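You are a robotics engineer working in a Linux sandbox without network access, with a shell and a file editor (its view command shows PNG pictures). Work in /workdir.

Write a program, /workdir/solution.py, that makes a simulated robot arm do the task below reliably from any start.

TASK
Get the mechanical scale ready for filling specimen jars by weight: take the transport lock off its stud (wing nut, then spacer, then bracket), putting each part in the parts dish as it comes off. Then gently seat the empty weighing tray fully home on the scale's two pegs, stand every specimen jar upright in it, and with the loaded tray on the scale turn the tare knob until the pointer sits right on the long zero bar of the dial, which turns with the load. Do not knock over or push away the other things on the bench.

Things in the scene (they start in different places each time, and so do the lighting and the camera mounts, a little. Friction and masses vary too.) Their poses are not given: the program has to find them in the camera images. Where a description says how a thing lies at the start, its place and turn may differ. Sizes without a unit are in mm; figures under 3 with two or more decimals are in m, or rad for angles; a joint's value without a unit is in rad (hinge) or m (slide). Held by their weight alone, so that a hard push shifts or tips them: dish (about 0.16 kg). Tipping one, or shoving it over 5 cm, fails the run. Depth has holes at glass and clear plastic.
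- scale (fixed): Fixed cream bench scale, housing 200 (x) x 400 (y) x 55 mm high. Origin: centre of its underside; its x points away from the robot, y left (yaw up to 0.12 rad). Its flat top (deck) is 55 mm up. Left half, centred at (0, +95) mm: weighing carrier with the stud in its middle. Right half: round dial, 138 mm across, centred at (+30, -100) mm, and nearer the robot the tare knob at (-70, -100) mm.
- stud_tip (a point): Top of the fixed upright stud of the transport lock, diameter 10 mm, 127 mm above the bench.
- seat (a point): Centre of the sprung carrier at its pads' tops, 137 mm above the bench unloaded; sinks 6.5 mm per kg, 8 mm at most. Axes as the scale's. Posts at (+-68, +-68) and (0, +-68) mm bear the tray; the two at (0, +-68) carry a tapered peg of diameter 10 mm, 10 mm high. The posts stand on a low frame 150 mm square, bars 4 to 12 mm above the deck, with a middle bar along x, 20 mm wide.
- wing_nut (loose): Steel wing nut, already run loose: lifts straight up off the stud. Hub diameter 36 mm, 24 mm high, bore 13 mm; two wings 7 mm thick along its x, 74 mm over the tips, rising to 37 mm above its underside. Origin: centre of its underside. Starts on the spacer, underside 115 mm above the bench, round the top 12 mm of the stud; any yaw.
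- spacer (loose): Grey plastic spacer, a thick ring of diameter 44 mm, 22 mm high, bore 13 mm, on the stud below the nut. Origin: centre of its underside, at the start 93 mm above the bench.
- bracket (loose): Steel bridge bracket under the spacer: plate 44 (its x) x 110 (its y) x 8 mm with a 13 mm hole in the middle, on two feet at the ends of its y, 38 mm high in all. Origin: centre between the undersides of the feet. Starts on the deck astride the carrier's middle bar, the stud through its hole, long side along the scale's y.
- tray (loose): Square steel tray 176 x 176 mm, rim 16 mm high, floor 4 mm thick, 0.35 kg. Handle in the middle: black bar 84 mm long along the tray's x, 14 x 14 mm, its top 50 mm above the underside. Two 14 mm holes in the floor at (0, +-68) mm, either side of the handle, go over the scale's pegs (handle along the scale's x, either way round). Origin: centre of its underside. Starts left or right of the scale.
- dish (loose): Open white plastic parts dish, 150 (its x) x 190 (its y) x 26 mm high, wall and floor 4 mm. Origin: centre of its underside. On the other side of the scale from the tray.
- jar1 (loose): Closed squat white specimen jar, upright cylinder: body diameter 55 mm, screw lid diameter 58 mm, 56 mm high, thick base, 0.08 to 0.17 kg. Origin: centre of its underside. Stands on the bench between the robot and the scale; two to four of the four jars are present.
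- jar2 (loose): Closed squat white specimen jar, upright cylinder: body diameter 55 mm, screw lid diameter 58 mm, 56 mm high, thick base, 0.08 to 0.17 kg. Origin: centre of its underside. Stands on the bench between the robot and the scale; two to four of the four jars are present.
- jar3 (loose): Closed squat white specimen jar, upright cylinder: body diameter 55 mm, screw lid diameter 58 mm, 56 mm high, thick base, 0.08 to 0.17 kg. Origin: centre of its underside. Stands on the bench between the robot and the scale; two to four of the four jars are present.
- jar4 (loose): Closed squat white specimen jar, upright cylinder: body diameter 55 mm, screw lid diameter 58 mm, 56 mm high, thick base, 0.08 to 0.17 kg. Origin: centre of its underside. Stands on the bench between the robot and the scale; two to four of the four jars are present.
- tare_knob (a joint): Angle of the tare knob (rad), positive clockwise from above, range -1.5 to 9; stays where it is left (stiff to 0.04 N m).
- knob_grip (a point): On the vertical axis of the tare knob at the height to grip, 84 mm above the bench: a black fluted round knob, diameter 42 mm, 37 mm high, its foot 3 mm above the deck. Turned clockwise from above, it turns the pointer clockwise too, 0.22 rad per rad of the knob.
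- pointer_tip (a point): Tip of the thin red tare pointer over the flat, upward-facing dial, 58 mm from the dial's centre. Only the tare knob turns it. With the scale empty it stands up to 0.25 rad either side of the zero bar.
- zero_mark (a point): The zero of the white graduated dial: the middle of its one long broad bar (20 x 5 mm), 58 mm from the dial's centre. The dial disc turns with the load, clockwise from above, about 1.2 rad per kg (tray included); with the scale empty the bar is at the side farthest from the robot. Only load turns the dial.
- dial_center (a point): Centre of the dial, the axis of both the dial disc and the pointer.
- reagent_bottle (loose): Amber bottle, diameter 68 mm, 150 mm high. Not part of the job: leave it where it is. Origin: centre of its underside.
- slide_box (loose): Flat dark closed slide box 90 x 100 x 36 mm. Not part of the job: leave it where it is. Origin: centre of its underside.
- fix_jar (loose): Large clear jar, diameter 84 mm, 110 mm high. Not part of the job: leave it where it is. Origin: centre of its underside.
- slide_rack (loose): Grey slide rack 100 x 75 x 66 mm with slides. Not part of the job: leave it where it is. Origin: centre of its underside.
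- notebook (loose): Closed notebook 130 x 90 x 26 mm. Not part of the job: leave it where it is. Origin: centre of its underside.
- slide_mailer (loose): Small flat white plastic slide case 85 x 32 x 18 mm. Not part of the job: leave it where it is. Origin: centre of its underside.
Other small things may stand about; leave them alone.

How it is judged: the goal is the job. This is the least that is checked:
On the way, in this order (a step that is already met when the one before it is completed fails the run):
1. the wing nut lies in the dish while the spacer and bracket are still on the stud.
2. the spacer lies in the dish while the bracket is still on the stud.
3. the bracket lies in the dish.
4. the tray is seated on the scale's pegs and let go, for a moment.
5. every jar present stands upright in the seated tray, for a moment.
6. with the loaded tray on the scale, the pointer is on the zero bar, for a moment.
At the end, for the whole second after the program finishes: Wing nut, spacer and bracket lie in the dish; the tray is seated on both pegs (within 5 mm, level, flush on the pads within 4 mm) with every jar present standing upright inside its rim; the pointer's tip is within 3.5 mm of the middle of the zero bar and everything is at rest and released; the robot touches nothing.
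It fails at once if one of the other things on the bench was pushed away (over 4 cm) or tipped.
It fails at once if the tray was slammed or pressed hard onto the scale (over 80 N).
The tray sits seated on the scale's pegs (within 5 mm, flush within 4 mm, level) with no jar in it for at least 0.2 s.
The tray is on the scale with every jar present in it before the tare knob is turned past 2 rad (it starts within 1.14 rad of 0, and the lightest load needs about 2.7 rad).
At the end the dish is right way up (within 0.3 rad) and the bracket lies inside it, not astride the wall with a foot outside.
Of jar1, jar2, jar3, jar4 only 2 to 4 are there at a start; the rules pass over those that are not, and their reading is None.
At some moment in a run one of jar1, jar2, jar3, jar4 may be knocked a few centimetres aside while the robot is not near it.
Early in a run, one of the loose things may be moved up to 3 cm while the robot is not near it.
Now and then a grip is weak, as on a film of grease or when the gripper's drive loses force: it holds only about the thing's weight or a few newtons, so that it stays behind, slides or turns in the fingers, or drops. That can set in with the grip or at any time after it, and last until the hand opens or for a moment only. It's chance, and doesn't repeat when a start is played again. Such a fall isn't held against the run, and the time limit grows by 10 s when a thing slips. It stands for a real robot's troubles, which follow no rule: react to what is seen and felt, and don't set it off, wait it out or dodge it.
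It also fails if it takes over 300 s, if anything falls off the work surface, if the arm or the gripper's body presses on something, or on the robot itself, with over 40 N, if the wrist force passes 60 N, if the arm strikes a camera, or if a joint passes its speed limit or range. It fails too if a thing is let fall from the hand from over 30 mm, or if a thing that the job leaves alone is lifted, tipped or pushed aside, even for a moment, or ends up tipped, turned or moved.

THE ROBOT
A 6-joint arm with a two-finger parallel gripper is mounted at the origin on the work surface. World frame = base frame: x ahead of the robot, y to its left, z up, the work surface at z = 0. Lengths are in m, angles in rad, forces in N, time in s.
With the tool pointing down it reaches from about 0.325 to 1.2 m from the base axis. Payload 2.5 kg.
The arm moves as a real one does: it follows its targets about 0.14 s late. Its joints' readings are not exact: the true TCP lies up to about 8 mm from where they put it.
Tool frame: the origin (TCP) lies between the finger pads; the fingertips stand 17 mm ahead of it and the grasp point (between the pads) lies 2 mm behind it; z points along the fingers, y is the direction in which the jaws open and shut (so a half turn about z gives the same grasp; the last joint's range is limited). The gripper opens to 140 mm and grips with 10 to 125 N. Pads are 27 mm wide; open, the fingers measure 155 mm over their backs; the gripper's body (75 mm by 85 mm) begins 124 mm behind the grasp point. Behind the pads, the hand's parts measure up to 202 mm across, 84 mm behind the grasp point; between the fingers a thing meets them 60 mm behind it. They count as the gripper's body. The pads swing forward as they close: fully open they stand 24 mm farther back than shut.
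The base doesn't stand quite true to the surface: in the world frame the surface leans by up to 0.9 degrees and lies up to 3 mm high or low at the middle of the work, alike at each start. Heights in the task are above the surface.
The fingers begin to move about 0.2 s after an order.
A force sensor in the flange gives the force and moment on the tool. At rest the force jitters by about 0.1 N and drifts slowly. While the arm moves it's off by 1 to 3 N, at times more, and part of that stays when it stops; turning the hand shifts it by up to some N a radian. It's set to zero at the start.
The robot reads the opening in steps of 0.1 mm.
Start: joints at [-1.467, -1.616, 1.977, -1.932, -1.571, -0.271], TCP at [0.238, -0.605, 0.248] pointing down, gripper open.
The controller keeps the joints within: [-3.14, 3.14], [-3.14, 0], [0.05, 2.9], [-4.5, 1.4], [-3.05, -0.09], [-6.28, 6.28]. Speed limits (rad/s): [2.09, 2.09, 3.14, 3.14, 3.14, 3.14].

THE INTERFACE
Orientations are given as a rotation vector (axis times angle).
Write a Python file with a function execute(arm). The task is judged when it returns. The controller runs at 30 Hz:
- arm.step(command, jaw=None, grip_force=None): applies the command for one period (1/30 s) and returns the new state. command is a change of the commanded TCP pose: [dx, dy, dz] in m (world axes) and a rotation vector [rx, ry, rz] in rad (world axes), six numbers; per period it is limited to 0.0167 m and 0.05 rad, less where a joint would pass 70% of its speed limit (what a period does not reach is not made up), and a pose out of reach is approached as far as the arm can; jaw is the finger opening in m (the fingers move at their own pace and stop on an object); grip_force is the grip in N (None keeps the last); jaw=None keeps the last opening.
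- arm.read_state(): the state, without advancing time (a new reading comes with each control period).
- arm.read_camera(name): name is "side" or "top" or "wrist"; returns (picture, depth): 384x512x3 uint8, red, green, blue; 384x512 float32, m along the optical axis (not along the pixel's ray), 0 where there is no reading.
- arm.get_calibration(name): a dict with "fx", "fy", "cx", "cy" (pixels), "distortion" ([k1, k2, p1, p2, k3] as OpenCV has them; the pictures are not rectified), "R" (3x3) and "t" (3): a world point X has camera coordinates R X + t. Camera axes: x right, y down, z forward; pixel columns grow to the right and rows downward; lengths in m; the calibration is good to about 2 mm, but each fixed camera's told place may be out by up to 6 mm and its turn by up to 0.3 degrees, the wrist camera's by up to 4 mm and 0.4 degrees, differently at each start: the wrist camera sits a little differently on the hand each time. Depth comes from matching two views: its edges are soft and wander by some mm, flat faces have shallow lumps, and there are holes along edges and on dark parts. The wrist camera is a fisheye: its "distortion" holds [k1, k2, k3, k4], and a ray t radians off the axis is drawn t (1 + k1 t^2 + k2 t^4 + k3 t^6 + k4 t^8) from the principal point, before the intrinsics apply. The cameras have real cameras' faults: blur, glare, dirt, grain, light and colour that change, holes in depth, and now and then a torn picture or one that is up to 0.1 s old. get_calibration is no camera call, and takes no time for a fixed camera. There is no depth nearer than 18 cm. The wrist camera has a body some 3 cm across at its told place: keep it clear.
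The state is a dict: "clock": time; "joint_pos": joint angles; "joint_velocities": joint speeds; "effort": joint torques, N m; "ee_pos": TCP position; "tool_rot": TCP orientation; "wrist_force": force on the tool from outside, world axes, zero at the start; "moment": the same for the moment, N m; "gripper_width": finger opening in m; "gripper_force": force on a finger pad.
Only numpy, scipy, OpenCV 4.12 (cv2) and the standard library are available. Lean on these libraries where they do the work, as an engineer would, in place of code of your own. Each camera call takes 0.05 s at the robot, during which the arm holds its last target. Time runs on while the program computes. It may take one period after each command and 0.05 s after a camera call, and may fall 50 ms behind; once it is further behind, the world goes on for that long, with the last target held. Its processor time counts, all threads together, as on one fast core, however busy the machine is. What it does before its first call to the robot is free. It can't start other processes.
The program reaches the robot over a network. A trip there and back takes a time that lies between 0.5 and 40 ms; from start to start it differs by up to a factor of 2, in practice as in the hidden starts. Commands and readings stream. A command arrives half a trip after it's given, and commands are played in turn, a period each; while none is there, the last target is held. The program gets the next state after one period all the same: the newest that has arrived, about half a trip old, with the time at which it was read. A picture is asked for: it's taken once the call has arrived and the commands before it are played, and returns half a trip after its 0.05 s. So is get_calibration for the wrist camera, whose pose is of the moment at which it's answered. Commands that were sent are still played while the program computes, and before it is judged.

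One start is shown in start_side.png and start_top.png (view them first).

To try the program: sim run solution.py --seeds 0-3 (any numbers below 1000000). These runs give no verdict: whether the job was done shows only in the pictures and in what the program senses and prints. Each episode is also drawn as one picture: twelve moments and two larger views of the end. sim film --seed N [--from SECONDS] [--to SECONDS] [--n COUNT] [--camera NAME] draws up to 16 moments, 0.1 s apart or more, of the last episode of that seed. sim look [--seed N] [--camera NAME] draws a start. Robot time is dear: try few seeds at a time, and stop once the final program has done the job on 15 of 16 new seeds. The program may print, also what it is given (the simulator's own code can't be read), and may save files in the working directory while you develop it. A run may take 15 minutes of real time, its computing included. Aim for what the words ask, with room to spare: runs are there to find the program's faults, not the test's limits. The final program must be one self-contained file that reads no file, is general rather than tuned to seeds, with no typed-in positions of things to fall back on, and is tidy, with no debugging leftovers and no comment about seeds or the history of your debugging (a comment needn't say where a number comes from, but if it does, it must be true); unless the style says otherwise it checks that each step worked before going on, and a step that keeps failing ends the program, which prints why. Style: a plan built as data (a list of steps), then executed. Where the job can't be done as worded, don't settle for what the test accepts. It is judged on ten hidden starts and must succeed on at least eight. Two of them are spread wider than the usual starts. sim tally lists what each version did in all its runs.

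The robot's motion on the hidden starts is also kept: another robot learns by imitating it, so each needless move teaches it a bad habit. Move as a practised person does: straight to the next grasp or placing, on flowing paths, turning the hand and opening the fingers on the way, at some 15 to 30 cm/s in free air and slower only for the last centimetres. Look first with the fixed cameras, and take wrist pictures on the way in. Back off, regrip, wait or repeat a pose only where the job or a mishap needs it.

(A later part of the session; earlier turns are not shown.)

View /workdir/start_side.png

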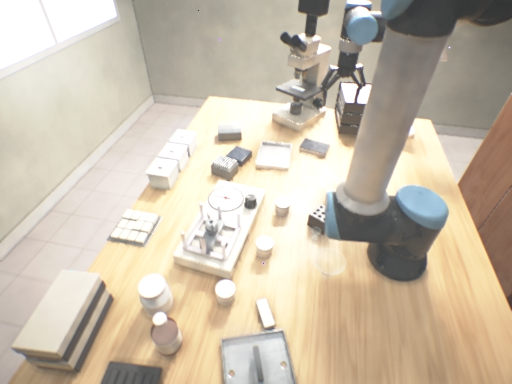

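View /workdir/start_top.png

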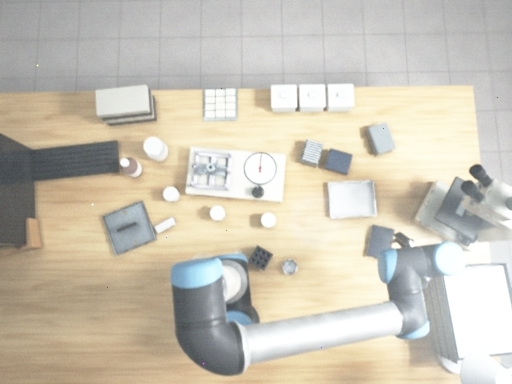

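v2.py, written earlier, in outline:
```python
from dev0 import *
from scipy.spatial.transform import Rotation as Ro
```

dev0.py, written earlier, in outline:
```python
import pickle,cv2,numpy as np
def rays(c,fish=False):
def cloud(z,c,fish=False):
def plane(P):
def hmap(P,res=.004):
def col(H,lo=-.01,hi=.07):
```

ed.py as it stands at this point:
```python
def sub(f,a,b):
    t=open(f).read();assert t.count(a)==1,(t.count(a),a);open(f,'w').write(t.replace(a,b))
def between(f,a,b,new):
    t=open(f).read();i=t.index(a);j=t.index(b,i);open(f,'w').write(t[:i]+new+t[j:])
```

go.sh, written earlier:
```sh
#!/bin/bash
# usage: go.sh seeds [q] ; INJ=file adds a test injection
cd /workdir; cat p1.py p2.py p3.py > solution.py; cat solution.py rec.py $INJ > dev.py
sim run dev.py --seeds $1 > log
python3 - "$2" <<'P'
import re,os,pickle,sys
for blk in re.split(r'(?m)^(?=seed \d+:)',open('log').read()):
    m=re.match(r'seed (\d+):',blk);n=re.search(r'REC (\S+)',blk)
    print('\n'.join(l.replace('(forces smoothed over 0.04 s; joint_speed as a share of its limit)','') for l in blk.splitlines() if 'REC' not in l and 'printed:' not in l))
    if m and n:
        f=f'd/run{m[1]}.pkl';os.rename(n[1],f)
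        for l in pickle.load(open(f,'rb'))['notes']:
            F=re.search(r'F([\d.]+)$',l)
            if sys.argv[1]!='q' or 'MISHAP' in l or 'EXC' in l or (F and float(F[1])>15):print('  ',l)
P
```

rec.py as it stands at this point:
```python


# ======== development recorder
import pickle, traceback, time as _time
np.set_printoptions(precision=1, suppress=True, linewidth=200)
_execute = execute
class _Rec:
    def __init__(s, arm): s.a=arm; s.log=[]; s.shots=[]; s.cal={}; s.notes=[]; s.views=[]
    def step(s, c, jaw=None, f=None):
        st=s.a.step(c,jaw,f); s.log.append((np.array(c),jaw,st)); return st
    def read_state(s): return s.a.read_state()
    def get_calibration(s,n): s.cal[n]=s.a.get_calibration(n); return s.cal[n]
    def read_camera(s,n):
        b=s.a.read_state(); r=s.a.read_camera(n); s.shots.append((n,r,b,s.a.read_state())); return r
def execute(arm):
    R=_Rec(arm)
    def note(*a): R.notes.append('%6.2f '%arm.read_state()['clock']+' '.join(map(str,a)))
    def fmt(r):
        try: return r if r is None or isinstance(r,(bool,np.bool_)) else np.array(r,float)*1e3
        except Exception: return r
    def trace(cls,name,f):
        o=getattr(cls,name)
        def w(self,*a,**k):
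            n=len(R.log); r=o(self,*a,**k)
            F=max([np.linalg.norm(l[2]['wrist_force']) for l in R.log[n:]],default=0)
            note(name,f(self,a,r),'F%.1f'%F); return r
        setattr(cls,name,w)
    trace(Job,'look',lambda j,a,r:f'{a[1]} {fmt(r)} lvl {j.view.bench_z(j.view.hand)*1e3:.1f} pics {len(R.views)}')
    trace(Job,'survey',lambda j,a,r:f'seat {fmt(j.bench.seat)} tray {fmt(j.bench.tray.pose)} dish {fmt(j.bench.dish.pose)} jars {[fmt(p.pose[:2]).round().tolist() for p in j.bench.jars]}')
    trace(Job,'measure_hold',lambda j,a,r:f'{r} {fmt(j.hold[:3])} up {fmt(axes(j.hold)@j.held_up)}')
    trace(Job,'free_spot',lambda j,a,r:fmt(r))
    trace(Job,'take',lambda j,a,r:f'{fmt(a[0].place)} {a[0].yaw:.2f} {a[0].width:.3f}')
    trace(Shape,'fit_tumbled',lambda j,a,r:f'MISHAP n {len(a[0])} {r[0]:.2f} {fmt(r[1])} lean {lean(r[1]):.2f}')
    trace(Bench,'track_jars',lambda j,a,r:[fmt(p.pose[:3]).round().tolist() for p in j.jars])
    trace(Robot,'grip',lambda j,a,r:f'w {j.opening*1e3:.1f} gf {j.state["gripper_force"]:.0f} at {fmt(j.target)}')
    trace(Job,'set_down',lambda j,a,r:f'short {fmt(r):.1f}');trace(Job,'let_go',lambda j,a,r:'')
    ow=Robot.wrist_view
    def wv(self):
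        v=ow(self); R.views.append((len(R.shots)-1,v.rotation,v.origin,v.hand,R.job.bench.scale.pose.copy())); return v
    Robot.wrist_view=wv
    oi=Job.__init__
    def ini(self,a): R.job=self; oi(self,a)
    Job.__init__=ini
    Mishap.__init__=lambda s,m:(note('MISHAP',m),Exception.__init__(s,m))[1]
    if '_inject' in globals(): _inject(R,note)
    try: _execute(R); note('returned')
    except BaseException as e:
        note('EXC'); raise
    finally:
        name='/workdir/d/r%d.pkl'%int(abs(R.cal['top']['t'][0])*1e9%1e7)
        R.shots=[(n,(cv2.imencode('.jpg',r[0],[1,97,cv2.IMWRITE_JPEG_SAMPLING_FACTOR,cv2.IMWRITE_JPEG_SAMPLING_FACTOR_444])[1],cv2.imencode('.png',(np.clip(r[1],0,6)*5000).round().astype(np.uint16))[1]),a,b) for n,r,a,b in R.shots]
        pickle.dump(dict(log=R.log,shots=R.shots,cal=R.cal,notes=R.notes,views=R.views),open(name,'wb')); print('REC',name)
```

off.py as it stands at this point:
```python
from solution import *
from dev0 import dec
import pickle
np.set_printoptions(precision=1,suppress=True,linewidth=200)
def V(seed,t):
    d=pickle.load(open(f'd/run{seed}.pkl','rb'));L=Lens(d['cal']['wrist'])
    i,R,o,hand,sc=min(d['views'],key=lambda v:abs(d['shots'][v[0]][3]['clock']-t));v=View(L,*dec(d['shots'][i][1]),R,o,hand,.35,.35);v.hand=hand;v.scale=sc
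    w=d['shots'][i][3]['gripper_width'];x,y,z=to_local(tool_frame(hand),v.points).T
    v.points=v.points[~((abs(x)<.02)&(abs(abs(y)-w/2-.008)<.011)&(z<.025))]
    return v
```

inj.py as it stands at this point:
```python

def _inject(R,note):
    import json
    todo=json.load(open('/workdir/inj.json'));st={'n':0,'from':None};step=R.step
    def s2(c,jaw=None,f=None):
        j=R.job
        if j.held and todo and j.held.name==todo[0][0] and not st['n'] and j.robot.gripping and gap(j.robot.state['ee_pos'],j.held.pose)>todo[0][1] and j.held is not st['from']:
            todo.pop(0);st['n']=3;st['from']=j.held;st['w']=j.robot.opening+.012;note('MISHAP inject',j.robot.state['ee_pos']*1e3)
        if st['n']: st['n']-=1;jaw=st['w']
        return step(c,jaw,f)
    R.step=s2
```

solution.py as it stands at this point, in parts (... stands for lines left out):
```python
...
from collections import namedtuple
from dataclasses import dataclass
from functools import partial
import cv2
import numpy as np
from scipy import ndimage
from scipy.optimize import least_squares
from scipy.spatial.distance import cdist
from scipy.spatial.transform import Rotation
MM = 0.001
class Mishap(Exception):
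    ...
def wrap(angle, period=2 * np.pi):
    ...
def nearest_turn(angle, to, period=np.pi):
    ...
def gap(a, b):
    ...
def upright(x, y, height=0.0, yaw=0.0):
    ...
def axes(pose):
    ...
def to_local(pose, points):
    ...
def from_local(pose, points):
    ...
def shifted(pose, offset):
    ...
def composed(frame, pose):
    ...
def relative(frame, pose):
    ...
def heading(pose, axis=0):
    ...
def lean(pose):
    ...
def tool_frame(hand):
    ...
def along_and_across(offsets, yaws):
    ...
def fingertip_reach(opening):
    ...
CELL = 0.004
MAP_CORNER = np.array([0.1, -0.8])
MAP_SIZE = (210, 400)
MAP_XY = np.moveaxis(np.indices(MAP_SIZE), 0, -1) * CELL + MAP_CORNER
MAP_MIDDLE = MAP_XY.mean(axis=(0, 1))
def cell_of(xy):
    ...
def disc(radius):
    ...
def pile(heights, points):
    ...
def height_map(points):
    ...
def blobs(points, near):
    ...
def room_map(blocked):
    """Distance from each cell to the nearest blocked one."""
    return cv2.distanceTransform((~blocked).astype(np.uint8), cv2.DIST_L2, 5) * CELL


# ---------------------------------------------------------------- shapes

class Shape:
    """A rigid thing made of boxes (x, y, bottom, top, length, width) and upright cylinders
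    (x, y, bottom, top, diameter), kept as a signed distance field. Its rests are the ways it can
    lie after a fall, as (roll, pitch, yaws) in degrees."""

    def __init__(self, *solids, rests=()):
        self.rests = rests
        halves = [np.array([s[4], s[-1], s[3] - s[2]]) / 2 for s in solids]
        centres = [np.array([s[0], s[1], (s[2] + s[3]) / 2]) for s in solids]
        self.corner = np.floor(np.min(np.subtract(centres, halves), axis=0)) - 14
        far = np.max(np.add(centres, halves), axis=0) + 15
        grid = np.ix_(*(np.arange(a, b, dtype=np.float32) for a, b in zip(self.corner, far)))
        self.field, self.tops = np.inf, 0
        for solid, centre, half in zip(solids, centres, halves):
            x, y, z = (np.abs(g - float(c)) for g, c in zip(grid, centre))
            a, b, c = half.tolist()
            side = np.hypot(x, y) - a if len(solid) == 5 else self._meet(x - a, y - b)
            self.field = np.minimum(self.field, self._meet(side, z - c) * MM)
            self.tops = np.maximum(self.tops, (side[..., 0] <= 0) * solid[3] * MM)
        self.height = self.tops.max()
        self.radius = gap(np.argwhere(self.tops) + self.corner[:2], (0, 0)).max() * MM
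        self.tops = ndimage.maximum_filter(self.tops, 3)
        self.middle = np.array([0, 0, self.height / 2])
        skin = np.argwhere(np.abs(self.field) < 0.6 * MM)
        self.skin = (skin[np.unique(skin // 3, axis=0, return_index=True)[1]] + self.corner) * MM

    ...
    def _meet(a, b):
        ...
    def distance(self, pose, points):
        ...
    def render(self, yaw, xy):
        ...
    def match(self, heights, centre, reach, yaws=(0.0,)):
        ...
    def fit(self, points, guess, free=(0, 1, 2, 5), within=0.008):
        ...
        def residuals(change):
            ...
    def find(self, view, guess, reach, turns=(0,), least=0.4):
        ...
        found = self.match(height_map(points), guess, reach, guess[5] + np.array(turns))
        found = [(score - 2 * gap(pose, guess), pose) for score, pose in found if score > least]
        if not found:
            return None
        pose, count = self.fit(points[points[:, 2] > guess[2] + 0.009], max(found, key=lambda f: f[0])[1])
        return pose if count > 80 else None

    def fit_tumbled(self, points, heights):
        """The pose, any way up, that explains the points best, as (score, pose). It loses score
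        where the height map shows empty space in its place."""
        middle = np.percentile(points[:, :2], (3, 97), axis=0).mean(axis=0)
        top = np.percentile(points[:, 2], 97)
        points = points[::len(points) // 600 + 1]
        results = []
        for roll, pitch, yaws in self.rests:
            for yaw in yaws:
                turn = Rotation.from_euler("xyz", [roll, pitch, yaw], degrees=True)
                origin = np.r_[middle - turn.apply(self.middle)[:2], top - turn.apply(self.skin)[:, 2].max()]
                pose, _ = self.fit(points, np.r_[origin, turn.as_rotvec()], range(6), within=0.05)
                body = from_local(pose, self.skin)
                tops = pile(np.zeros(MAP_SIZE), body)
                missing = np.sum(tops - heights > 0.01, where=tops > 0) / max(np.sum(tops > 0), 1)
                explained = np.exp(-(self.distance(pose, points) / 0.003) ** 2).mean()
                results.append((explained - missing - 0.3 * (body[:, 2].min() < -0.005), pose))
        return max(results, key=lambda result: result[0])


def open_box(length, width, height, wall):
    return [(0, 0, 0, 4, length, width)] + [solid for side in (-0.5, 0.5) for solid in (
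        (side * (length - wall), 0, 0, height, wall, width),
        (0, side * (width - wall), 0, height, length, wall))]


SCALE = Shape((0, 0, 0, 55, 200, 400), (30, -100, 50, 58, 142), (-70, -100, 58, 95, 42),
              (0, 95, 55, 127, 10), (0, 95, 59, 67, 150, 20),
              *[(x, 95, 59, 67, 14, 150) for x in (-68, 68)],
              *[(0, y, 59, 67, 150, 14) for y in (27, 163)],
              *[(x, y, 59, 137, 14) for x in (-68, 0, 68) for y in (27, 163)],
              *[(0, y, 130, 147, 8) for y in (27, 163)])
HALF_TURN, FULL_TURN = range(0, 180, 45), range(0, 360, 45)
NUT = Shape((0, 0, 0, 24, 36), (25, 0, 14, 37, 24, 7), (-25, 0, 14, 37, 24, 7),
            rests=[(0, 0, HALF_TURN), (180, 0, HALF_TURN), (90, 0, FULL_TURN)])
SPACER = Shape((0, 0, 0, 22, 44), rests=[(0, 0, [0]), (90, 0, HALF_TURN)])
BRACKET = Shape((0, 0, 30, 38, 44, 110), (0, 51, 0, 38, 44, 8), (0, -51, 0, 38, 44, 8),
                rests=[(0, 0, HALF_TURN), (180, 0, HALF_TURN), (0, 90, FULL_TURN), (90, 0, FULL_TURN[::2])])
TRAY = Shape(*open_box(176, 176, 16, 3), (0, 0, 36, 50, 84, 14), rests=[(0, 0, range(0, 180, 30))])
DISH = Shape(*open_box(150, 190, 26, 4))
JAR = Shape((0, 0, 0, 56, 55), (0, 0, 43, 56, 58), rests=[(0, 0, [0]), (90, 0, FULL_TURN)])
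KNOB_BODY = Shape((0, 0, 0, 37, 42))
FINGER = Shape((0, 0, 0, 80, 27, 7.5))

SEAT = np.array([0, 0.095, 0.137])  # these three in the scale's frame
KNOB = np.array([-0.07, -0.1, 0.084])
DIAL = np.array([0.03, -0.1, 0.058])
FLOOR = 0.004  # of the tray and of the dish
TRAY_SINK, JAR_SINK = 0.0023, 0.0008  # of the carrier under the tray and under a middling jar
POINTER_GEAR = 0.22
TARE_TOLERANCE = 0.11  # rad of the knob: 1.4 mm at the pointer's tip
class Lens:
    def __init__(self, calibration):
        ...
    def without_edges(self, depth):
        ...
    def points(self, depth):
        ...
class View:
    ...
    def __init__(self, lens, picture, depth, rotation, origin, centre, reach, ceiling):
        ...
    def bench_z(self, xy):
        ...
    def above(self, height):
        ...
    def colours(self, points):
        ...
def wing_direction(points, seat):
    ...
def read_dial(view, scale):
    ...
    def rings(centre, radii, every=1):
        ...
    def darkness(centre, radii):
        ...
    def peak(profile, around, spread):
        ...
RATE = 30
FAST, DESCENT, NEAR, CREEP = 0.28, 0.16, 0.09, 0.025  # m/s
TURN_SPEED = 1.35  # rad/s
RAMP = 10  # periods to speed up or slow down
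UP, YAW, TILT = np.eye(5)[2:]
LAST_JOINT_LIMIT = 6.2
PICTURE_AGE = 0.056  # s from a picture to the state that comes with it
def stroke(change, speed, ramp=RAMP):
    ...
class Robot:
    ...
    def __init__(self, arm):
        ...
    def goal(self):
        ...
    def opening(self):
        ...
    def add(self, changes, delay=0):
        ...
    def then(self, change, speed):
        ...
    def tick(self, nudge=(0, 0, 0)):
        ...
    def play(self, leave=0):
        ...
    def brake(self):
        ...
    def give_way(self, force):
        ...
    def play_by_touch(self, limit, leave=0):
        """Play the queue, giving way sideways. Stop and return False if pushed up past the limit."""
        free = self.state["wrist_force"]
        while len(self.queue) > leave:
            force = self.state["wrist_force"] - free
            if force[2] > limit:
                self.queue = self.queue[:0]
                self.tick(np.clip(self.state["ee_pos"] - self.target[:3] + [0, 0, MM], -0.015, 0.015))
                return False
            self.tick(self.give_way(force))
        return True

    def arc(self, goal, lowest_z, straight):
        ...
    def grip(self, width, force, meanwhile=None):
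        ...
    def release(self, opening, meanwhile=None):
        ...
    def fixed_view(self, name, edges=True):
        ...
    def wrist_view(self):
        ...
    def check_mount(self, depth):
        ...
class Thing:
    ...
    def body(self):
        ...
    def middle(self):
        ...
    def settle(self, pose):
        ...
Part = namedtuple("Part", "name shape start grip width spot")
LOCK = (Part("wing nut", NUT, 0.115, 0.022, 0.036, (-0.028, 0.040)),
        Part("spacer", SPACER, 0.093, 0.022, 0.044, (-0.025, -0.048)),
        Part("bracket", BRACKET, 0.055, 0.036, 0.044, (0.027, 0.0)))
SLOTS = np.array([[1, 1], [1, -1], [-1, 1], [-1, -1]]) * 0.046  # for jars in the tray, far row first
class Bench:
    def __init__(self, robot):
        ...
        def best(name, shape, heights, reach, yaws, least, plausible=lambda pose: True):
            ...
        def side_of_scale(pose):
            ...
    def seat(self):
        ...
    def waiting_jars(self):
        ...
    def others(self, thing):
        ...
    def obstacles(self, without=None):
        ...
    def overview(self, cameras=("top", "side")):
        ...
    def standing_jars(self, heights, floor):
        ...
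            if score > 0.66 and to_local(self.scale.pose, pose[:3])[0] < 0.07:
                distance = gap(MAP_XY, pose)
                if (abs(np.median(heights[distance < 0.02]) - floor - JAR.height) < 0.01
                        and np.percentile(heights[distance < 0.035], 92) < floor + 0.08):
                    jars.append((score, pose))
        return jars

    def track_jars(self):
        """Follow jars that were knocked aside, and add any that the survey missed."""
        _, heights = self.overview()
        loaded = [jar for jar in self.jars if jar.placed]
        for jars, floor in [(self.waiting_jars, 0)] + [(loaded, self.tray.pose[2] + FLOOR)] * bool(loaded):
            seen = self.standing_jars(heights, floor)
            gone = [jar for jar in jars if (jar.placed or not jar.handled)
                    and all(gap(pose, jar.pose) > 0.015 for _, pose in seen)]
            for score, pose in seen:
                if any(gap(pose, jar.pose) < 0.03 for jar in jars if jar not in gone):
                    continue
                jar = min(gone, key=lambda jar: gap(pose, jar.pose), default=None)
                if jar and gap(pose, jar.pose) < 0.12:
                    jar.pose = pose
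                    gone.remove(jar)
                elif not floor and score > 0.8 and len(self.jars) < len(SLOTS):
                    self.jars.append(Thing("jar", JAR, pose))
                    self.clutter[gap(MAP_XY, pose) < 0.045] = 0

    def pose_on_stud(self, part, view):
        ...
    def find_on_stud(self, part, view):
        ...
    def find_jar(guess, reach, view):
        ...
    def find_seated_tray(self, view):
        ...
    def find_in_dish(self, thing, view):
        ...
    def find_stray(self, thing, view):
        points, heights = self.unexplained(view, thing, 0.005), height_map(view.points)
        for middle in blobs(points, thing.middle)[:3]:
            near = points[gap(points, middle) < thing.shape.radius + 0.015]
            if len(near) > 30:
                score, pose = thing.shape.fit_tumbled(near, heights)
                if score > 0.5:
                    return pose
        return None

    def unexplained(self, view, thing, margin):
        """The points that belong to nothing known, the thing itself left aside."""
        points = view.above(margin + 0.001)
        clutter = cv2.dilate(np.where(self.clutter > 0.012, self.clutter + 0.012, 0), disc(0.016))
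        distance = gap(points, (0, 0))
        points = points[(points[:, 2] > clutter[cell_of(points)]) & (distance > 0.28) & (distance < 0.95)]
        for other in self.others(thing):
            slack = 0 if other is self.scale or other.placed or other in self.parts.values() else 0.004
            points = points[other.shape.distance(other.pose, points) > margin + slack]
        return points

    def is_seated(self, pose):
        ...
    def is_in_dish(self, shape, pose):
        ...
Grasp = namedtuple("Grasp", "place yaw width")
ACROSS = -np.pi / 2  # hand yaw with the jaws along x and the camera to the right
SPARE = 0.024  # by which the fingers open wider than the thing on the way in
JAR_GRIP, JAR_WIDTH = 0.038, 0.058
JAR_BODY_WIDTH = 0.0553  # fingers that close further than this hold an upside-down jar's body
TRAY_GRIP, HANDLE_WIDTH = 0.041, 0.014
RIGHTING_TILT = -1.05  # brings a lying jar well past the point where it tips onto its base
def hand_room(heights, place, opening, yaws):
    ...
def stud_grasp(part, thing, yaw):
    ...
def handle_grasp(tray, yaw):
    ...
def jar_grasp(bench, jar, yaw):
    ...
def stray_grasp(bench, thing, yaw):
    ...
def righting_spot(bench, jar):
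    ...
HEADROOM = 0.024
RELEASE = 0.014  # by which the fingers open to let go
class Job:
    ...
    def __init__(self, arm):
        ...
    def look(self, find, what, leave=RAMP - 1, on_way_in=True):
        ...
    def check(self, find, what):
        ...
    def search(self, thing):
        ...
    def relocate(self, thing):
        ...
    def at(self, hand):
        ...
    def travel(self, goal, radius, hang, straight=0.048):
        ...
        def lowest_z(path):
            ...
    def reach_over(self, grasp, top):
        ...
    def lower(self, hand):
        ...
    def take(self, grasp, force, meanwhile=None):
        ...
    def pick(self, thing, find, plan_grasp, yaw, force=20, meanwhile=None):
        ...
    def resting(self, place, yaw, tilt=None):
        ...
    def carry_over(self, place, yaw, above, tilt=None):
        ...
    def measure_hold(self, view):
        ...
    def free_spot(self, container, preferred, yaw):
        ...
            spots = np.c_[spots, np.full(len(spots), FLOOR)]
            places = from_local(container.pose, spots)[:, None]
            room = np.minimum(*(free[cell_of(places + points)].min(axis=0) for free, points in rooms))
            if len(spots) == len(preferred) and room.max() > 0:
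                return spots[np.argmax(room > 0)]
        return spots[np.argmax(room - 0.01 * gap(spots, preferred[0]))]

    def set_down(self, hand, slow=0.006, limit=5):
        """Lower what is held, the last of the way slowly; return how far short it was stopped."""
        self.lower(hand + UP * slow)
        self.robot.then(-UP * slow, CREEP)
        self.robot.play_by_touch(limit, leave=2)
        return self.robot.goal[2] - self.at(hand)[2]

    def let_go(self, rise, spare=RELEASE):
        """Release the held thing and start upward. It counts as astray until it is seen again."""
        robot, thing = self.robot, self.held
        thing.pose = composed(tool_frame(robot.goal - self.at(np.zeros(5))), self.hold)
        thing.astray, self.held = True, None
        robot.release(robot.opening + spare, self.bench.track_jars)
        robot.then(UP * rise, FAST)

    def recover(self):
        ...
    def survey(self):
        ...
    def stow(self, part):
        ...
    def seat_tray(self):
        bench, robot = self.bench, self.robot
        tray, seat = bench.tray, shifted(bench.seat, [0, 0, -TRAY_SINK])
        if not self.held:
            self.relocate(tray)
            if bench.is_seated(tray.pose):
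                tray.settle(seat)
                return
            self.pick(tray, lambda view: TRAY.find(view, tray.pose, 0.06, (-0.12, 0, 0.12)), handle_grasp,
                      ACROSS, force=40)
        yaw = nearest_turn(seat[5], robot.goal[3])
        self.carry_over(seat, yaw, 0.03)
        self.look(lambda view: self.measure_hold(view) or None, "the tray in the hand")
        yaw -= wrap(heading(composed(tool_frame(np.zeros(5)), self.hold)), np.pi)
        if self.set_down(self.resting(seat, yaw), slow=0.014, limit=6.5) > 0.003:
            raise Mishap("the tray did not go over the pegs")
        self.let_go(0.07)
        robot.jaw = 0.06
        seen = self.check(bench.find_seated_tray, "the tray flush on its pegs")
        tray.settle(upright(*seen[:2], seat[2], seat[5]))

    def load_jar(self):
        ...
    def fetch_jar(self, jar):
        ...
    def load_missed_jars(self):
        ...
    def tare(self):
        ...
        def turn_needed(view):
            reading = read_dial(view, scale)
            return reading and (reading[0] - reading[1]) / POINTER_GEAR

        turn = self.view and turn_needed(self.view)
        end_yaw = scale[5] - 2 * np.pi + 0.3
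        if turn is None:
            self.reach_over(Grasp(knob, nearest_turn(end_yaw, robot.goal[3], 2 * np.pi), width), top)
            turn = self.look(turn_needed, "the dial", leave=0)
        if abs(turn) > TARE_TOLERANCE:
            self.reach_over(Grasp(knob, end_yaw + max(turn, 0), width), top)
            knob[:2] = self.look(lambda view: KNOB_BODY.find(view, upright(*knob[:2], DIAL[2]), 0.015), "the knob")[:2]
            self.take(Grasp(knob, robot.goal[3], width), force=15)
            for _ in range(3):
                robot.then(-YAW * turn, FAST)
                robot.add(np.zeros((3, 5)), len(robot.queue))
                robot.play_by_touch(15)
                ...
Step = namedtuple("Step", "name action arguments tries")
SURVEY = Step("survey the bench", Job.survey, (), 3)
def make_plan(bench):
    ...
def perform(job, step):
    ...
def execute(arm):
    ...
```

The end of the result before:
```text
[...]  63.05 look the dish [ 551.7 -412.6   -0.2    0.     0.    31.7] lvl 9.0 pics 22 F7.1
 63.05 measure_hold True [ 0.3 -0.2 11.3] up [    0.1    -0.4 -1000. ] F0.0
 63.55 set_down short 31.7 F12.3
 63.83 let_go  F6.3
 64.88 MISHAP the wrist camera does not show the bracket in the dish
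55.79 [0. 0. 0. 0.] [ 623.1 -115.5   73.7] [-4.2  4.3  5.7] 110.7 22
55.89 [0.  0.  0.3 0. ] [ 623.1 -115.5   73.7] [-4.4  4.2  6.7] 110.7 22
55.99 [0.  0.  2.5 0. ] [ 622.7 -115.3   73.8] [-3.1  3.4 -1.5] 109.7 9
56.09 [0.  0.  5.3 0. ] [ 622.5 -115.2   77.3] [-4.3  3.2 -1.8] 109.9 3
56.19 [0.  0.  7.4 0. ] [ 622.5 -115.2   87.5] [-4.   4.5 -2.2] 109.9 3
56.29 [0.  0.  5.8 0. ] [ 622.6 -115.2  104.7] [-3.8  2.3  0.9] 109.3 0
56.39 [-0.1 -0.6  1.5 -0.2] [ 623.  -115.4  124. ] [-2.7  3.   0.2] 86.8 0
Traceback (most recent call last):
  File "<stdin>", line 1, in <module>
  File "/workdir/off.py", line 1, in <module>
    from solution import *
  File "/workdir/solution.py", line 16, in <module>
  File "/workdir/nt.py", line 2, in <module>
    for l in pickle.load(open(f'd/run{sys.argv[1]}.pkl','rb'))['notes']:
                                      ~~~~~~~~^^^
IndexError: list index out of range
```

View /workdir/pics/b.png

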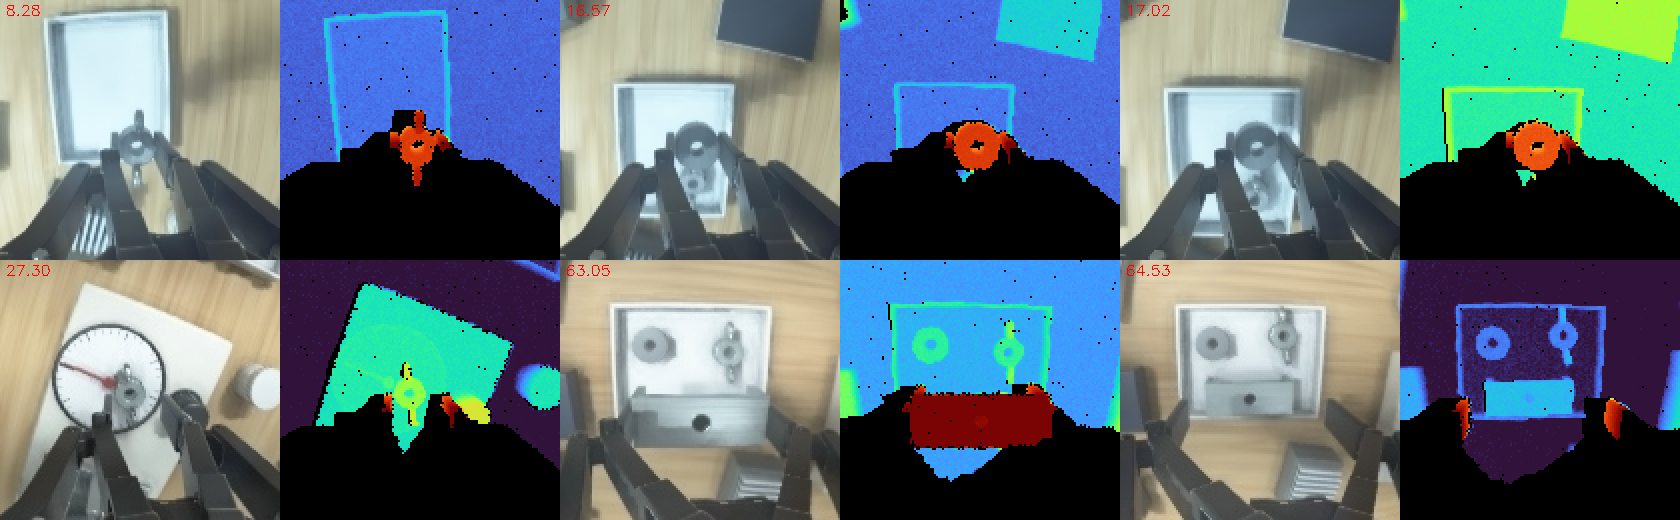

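```bash
cd /workdir; mv nt.py notes.py; rm -rf __pycache__; python3 - <<'E'
from off import *
from v2 import plot
import re
Q=[]
for s in (8,13,14,15,18,19,20):
    for l in pickle.load(open(f'd/run{s}.pkl','rb'))['notes']:
        if 'nut in the dish [' in l: p=np.array(re.search(r'\[(.*?)\]',l)[1].split(),float)/1e3
        if 'in the dish [' in l:
            v=V(s,float(l[:6]));pp,n=NUT.fit(v.above(.012),upright(*p[:2],.004,p[5]),(0,1,5))
            if n>100:q=to_local(pp,v.points);Q.append(q[(abs(q[:,0])<.045)&(abs(q[:,1])<.024)&(q[:,2]>.004)&(q[:,2]<.045)])
Q=np.vstack(Q);W=Q[abs(Q[:,1])<.003]
ims=[plot(Q[:,:2],Q[:,2]/.04,(0,0),.045,560),plot(W[:,[0,2]],W[:,2]/.04,(0,.02),.045,560)]
v=V(16,27.3);q=to_local(upright(.6337,-.1047,.055,-1.2),v.points);q=q[(gap(q,(0,0))<.045)];ims.append(plot(q[:,:2],q[:,2]/.04,(0,0),.045,560))
d=pickle.load(open('d/run16.pkl','rb'));from dev0 import *
i,R,o,hand,_=min(d['views'],key=lambda v:abs(d['shots'][v[0]][3]['clock']-11));im,z=dec(d['shots'][i][1]);H=np.where(z>0,((rays(d['cal']['wrist'],1)*z[...,None])@R.T+o)[...,2],-1)
cv2.imwrite('pics/b.png',np.vstack([np.hstack(ims),cv2.resize(np.hstack([im[:300,:,::-1],col(H)[:300]]),(1680,492))]))
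E
```

View /workdir/pics/b.png

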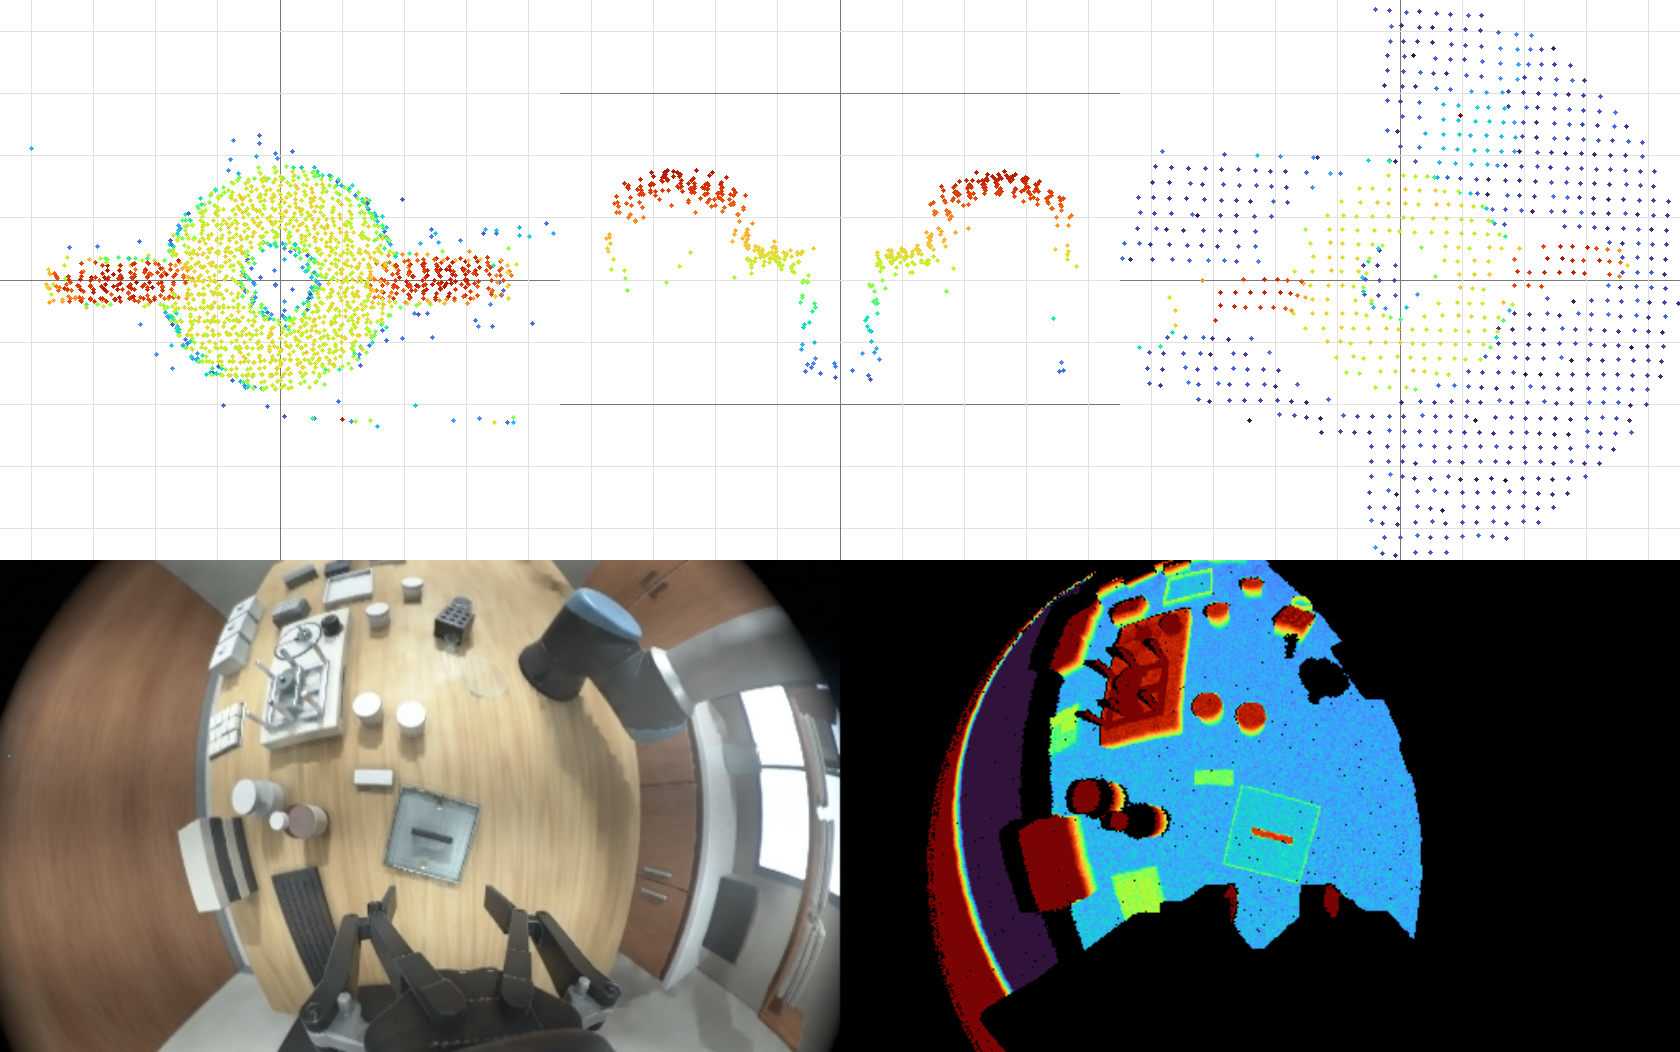

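```bash
cd /workdir; python3 - <<'E'
from ed import *
sub('p1.py','''kept as a signed distance field. Its rests are the ways it can
    lie after a fall, as (roll, pitch, yaws) in degrees."""''','''less a central bore, kept as a signed distance field. Its rests
    are the ways it can lie after a fall, as (roll, pitch, yaws) in degrees."""''')
sub('p1.py',"*solids, rests=()):","*solids, bore=0, rests=()):")
sub('p1.py',"        self.height = self.tops.max()\n","        if bore:\n            self.field = np.maximum(self.field, (bore / 2 - np.hypot(*grid[:2])) * MM)\n        self.height = self.tops.max()\n")
between('p1.py',"NUT = Shape","TRAY = Shape",'''NUT = Shape((0, 0, 0, 24, 36),
            *[(x, 0, 26 - r, 26 + r, length, 7) for x in (-26, 26) for r, length in ((5, 22), (8, 18), (11, 10))],
            bore=13, rests=[(0, 0, HALF_TURN), (180, 0, HALF_TURN), (90, 0, FULL_TURN), (140, 0, FULL_TURN)])
SPACER = Shape((0, 0, 0, 22, 44), bore=13, rests=[(0, 0, [0]), (90, 0, HALF_TURN)])
BRACKET = Shape((0, 0, 30, 38, 44, 110), (0, 51, 0, 38, 44, 8), (0, -51, 0, 38, 44, 8), bore=13,
                rests=[(0, 0, HALF_TURN), (180, 0, HALF_TURN), (0, 90, FULL_TURN), (90, 0, FULL_TURN[::2])])
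''')
between('p1.py',"    def fit_tumbled","        middle = np.perc",'''    def fit_tumbled(self, points, heights, depth_in_others):
        """The pose, any way up, that explains the points best, as (score, pose). A pose loses score
        where it fills space that the height map shows empty, or that other things take up."""
        heights = cv2.dilate(np.nan_to_num(heights, nan=1), None)
''')
between('p1.py',"                tops = pile(np.zeros(MAP_SIZE), body)","        return max(results",'''                wrong = (body[:, 2] > heights[cell_of(body)] + 0.005) | (depth_in_others(body) > 0.003)
                explained = np.exp(-(self.distance(pose, points) / 0.003) ** 2).mean()
                results.append((explained - 2 * wrong.mean(), pose))
''')
sub('p3.py','''        points, heights = self.unexplained(view, thing, 0.005), height_map(view.points)
''','''        for box in (self.tray, self.dish):
            if box is not thing and not box.placed:
                pose = box.shape.find(view, box.pose, 0.05, (-0.12, 0, 0.12), least=0.55)
                box.pose = box.pose if pose is None else upright(*pose[:2], 0, pose[5])

        def depth_in_others(body):
            return -np.minimum(body[:, 2], SCALE.distance(self.scale.pose, body))

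        points, heights = self.unexplained(view, thing, 0.006), height_map(view.points)
''')
sub('p3.py',"fit_tumbled(near, heights)","fit_tumbled(near, heights, depth_in_others)")
sub('p3.py','''        distance = gap(points, (0, 0))
        points = points[(points[:, 2] > clutter[cell_of(points)]) & (distance > 0.28) & (distance < 0.95)]
''','''        in_reach = (points[:, 0] > 0.26) & (gap(points, (0, 0)) < 0.95)
        points = points[in_reach & (points[:, 2] > clutter[cell_of(points)])]
''')
# track the tray too
sub('p3.py','''    def track_jars(self):
        """Follow jars that were knocked aside, and add any that the survey missed."""
        _, heights = self.overview()
''','''    def track(self):
        """Follow the tray and the jars if they were moved, and add any jar that the survey missed."""
        _, heights = self.overview()
        tray = self.tray
        if not tray.handled:
            for score, pose in TRAY.match(heights, tray.pose, 0.05, [tray.pose[5]])[:1]:
                if score > 0.7 and gap(pose, tray.pose) > 0.012:
                    tray.pose = pose
''')
for f in('p3.py','rec.py'):
    t=open(f).read().replace('track_jars','track');open(f,'w').write(t)
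# never let go when stopped short
between('p3.py',"    def set_down","    def let_go",'''    def set_down(self, hand, slow, limit=5, short=0.012):
        """Lower what is held, the last of the way slowly. It may be stopped a little short."""
        self.lower(hand + UP * slow)
        self.robot.then(-UP * slow, CREEP)
        self.robot.play_by_touch(limit, leave=2)
        if self.robot.goal[2] - self.at(hand)[2] > short:
            beneath = self.bench.unexplained(self.view, self.held, 0.006)
            pile(self.bench.clutter, beneath[(gap(beneath, hand) < 0.1) & (beneath[:, 2] < hand[2] + 0.03)])
            raise Mishap(f"the {self.held.name} met something on the way down")

''')
sub('p3.py','''        if self.set_down(self.resting(seat, yaw), slow=0.014, limit=6.5) > 0.003:
            raise Mishap("the tray did not go over the pegs")
''','''        self.set_down(self.resting(seat, yaw), slow=0.014, limit=6.5, short=0.003)
''')
sub('rec.py',"f'short {fmt(r):.1f}'","f'short {fmt(j.robot.goal[2]-j.at(a[0])[2]):.1f} tilt {a[0][4]:.2f}'")
# force baseline for the knob from before the grip
sub('p2.py','''leave=0):
        """Play the queue, giving way sideways. Stop and return False if pushed up past the limit."""
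        free = self.state["wrist_force"]
''','''leave=0, free=None):
        """Play the queue, giving way sideways. Stop and return False if pushed up past the limit.
        Forces count from the reading with the hand free, by default the present one."""
        free = self.state["wrist_force"] if free is None else free
''')
sub('p3.py',"            self.take(Grasp(knob","            free = robot.state[\"wrist_force\"]\n            self.take(Grasp(knob")
sub('p3.py',"play_by_touch(15)","play_by_touch(35, free=free)")
sub('notes.py','track_j','track ')
E
cat p1.py p2.py p3.py > solution.py; cat >> off.py <<'E'
class Fake:
    def __init__(s,d): s.d=d; s.i=0
    def read_state(s): return s.d['shots'][0][2]
    def get_calibration(s,n): return s.d['cal'][n]
    def read_camera(s,n): s.i+=1; return dec(s.d['shots'][s.i-1][1])
def B(seed): return Bench(Robot(Fake(pickle.load(open(f'd/run{seed}.pkl','rb')))))
_o=Shape.fit_tumbled
def _f(s,*a):
    r=_o(s,*a);print('   cand',len(a[0]),round(r[0],2),r[1]*1e3,round(lean(r[1]),2));return r
Shape.fit_tumbled=_f
E
python3 - <<'E'
from off import *
for s,ts in((16,(8,11,15.3,18.7,23,25.1,27.3)),(17,(7.8,19.3,27.2))):
    b=B(s)
    for t in ts:
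        v=V(s,t);b.scale.pose=v.scale
        for p in LOCK:b.parts[p].pose=b.pose_on_stud(p,v)
        print(s,t);b.find_stray(b.parts[LOCK[0]],v)
E
cat > inj2.py <<'E'

def _inject(R,note):
    import json
    todo=json.load(open('/workdir/inj.json'));o=Job.pick;done=[]
    def pick(j,thing,*a,**k):
        o(j,thing,*a,**k)
        if todo and todo[0][0]==thing.name and thing not in done:
            _,where,tilt,h=todo.pop(0);done.append(thing)
            if where=='bench': place,yaw=righting_spot(j.bench,thing)
            else: place,yaw=from_local(j.bench.seat,where),ACROSS
            j.carry_over(place,yaw,h+.04,tilt=0);j.robot.play();j.lower(j.resting(place,yaw,tilt)+UP*h);j.robot.play()
            note('MISHAP inject',thing.name,place*1e3)
            for _ in range(4):R.step(np.zeros(6),j.robot.opening+.02)
            for _ in range(30):j.robot.tick()
    Job.pick=pick
E
echo '[["wing nut",[0.045,-0.035,0.012],-0.5,0.0],["spacer","bench",-1.15,0.04],["bracket",[0.0,-0.04,0.012],-0.3,0.0],["jar","bench",-1.1,0.04]]' > inj.json; INJ=inj2.py ./go.sh 17-18 q
```

```text
16 8
   cand 162 0.64 [ 635.2 -106.2   55.1  -72.6   11.9 2049.7] 0.06
16 11
   cand 69 0.45 [  463.2  -124.6    29.2   665.2 -1288.4   119.8] 1.45
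16 15.3
16 18.7
   cand 146 0.53 [  634.3  -106.2    54.6     1.      0.9 -1071.9] 0.0
16 23
   cand 152 0.47 [ 634.6 -105.8   54.1  -38.2   21.3 2065.3] 0.04
16 25.1
   cand 118 0.55 [ 631.2 -105.6   54.4  -15.2  -22.  1965.9] 0.02
16 27.3
   cand 267 0.64 [ 634.7 -104.5   54.7  -19.1  -32.8 2047.5] 0.03
17 7.8
   cand 107 0.79 [ 483.8  -87.2   -0.4  -25.5  -48.9 -475.6] 0.05
17 19.3
   cand 102 0.84 [ 482.   -86.9   -0.8  -17.1   14.3 -507.8] 0.02
17 27.2
   cand 94 0.83 [ 482.8  -88.2   -0.6  -13.5   32.  -478.7] 0.03

seed 17: ran (111.85 s, 3.5 s of it while the program computed)
  peaks : {'wrist_N': 15.26, 'joint_speed': 0.59}
    put the wing nut in the dish, try 1: it slipped out of the fingers
    put the wing nut in the dish, try 2: it slipped out of the fingers
    put the spacer in the dish, try 1: it slipped out of the fingers
    put the bracket in the dish, try 1: it slipped out of the fingers
    stand jar 1 in the tray, try 1: it slipped out of the fingers
    stand jar 1 in the tray, try 2: the jar was not lid up and had to be turned on the bench
    The scale is unlocked, loaded with 2 jars and tared.
     8.18 MISHAP inject wing nut [691.8  38.2 149. ]
     8.71 MISHAP it slipped out of the fingers
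    10.80 fit_tumbled MISHAP n 191 0.79 [  703.7    39.8    71.3  1221.5 -1137.8 -1198. ] lean 1.54 F0.0
    13.21 fit_tumbled MISHAP n 337 0.88 [  703.7    40.4    71.8  1222.1 -1144.9 -1157.7] lean 1.55 F0.0
    15.88 MISHAP it slipped out of the fingers
    17.55 fit_tumbled MISHAP n 136 0.66 [ 650.3  -67.8   54.3  -93.    20.4 3409.1] lean 0.06 F0.0
    18.93 fit_tumbled MISHAP n 238 0.68 [649.8 -68.4  54.7  10.2   5.9 271.6] lean 0.01 F0.0
    31.56 MISHAP inject spacer [480. 240.   0.]
    32.09 MISHAP it slipped out of the fingers
    34.93 fit_tumbled MISHAP n 84 0.80 [ 477.3  236.7   22.   261.7 2373.2 2119.1] lean 1.69 F0.0
    36.38 fit_tumbled MISHAP n 238 0.89 [ 477.2  259.8   20.8 1446.9  646.8 -543.4] lean 1.56 F0.0
    48.61 MISHAP inject bracket [646.7  34.3 149. ]
    49.17 MISHAP it slipped out of the fingers
    50.96 fit_tumbled MISHAP n 569 0.53 [ 677.3  -19.8  105.9 3188.6 -176.5  -86.8] lean 3.07 F0.0
    53.12 fit_tumbled MISHAP n 863 0.55 [ 676.   -20.6  106.  3188.1 -207.9    2.9] lean 3.09 F0.0
    74.20 MISHAP inject jar [440. 200.   0.]
    74.73 MISHAP it slipped out of the fingers
    77.47 fit_tumbled MISHAP n 296 0.79 [ 441.4  189.1   27.3 -197.4 2078.  2180.7] lean 1.52 F0.0
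    80.72 fit_tumbled MISHAP n 615 0.93 [  440.7   188.9    27.2   -54.8 -2156.  -2254.2] lean 1.53 F0.0
    90.01 MISHAP the jar was not lid up and had to be turned on the bench
    91.28 fit_tumbled MISHAP n 270 0.75 [441.2 210.7   0.   -1.7  -5.8 577.4] lean 0.01 F0.0
    92.76 fit_tumbled MISHAP n 579 0.91 [441.6 211.1  -0.2  -9.   -3.7 188.2] lean 0.01 F0.0
seed 18: ran (130.01 s, 3.0 s of it while the program computed)
  peaks : {'wrist_N': 10.96, 'joint_speed': 0.47}
    put the wing nut in the dish, try 1: it slipped out of the fingers
    put the spacer in the dish, try 1: it slipped out of the fingers
    put the bracket in the dish, try 1: it slipped out of the fingers
    stand jar 1 in the tray, try 1: it slipped out of the fingers
    stand jar 1 in the tray, try 2: the jar was not lid up and had to be turned on the bench
    The scale is unlocked, loaded with 4 jars and tared.
2 run
     8.13 MISHAP inject wing nut [677.9  68.2 149. ]
     8.67 MISHAP it slipped out of the fingers
    10.78 fit_tumbled MISHAP n 156 0.80 [  669.1    55.4    61.2  -319.9  -275.6 -1423.1] lean 0.39 F0.0
    12.96 fit_tumbled MISHAP n 215 0.89 [ 667.6   55.1   61.4 -259.5  346.5 1649. ] lean 0.38 F0.0
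    27.82 MISHAP inject spacer [420. 100.   0.]
    28.35 MISHAP it slipped out of the fingers
    30.98 fit_tumbled MISHAP n 89 0.81 [ 427.4   97.9   21.2 1598.   266.6   21.5] lean 1.62 F0.0
    32.45 fit_tumbled MISHAP n 231 0.93 [ 429.3   98.7   20.9 1535.3  323.4 -217.6] lean 1.56 F0.0
    47.65 MISHAP inject bracket [632.6  67.6 149. ]
    48.18 MISHAP it slipped out of the fingers
    49.89 fit_tumbled MISHAP n 355 0.78 [  633.6    70.6    75.4 -1625.3   217.1  2422.1] lean 1.18 F0.0
    51.27 fit_tumbled MISHAP n 544 0.83 [  633.3    70.3    75.3 -1624.6   223.9  2407.7] lean 1.19 F0.0
    76.59 MISHAP inject jar [420. 100.   0.]
    77.12 MISHAP it slipped out of the fingers
    79.93 fit_tumbled MISHAP n 297 0.80 [ 421.3  109.2   27.7 1540.3   89.3  -94.7] lean 1.54 F0.0
    83.20 fit_tumbled MISHAP n 651 0.92 [ 422.2  109.4   27.2 1503.8  325.4 -322.3] lean 1.53 F0.0
    92.46 MISHAP the jar was not lid up and had to be turned on the bench
    93.77 fit_tumbled MISHAP n 273 0.74 [ 423.2   88.6    0.3   23.4   24.3 -100.9] lean 0.03 F0.0
    95.92 fit_tumbled MISHAP n 566 0.91 [ 422.3   87.5   -0.1   -5.1   -4.5 -147.3] lean 0.01 F0.0
```

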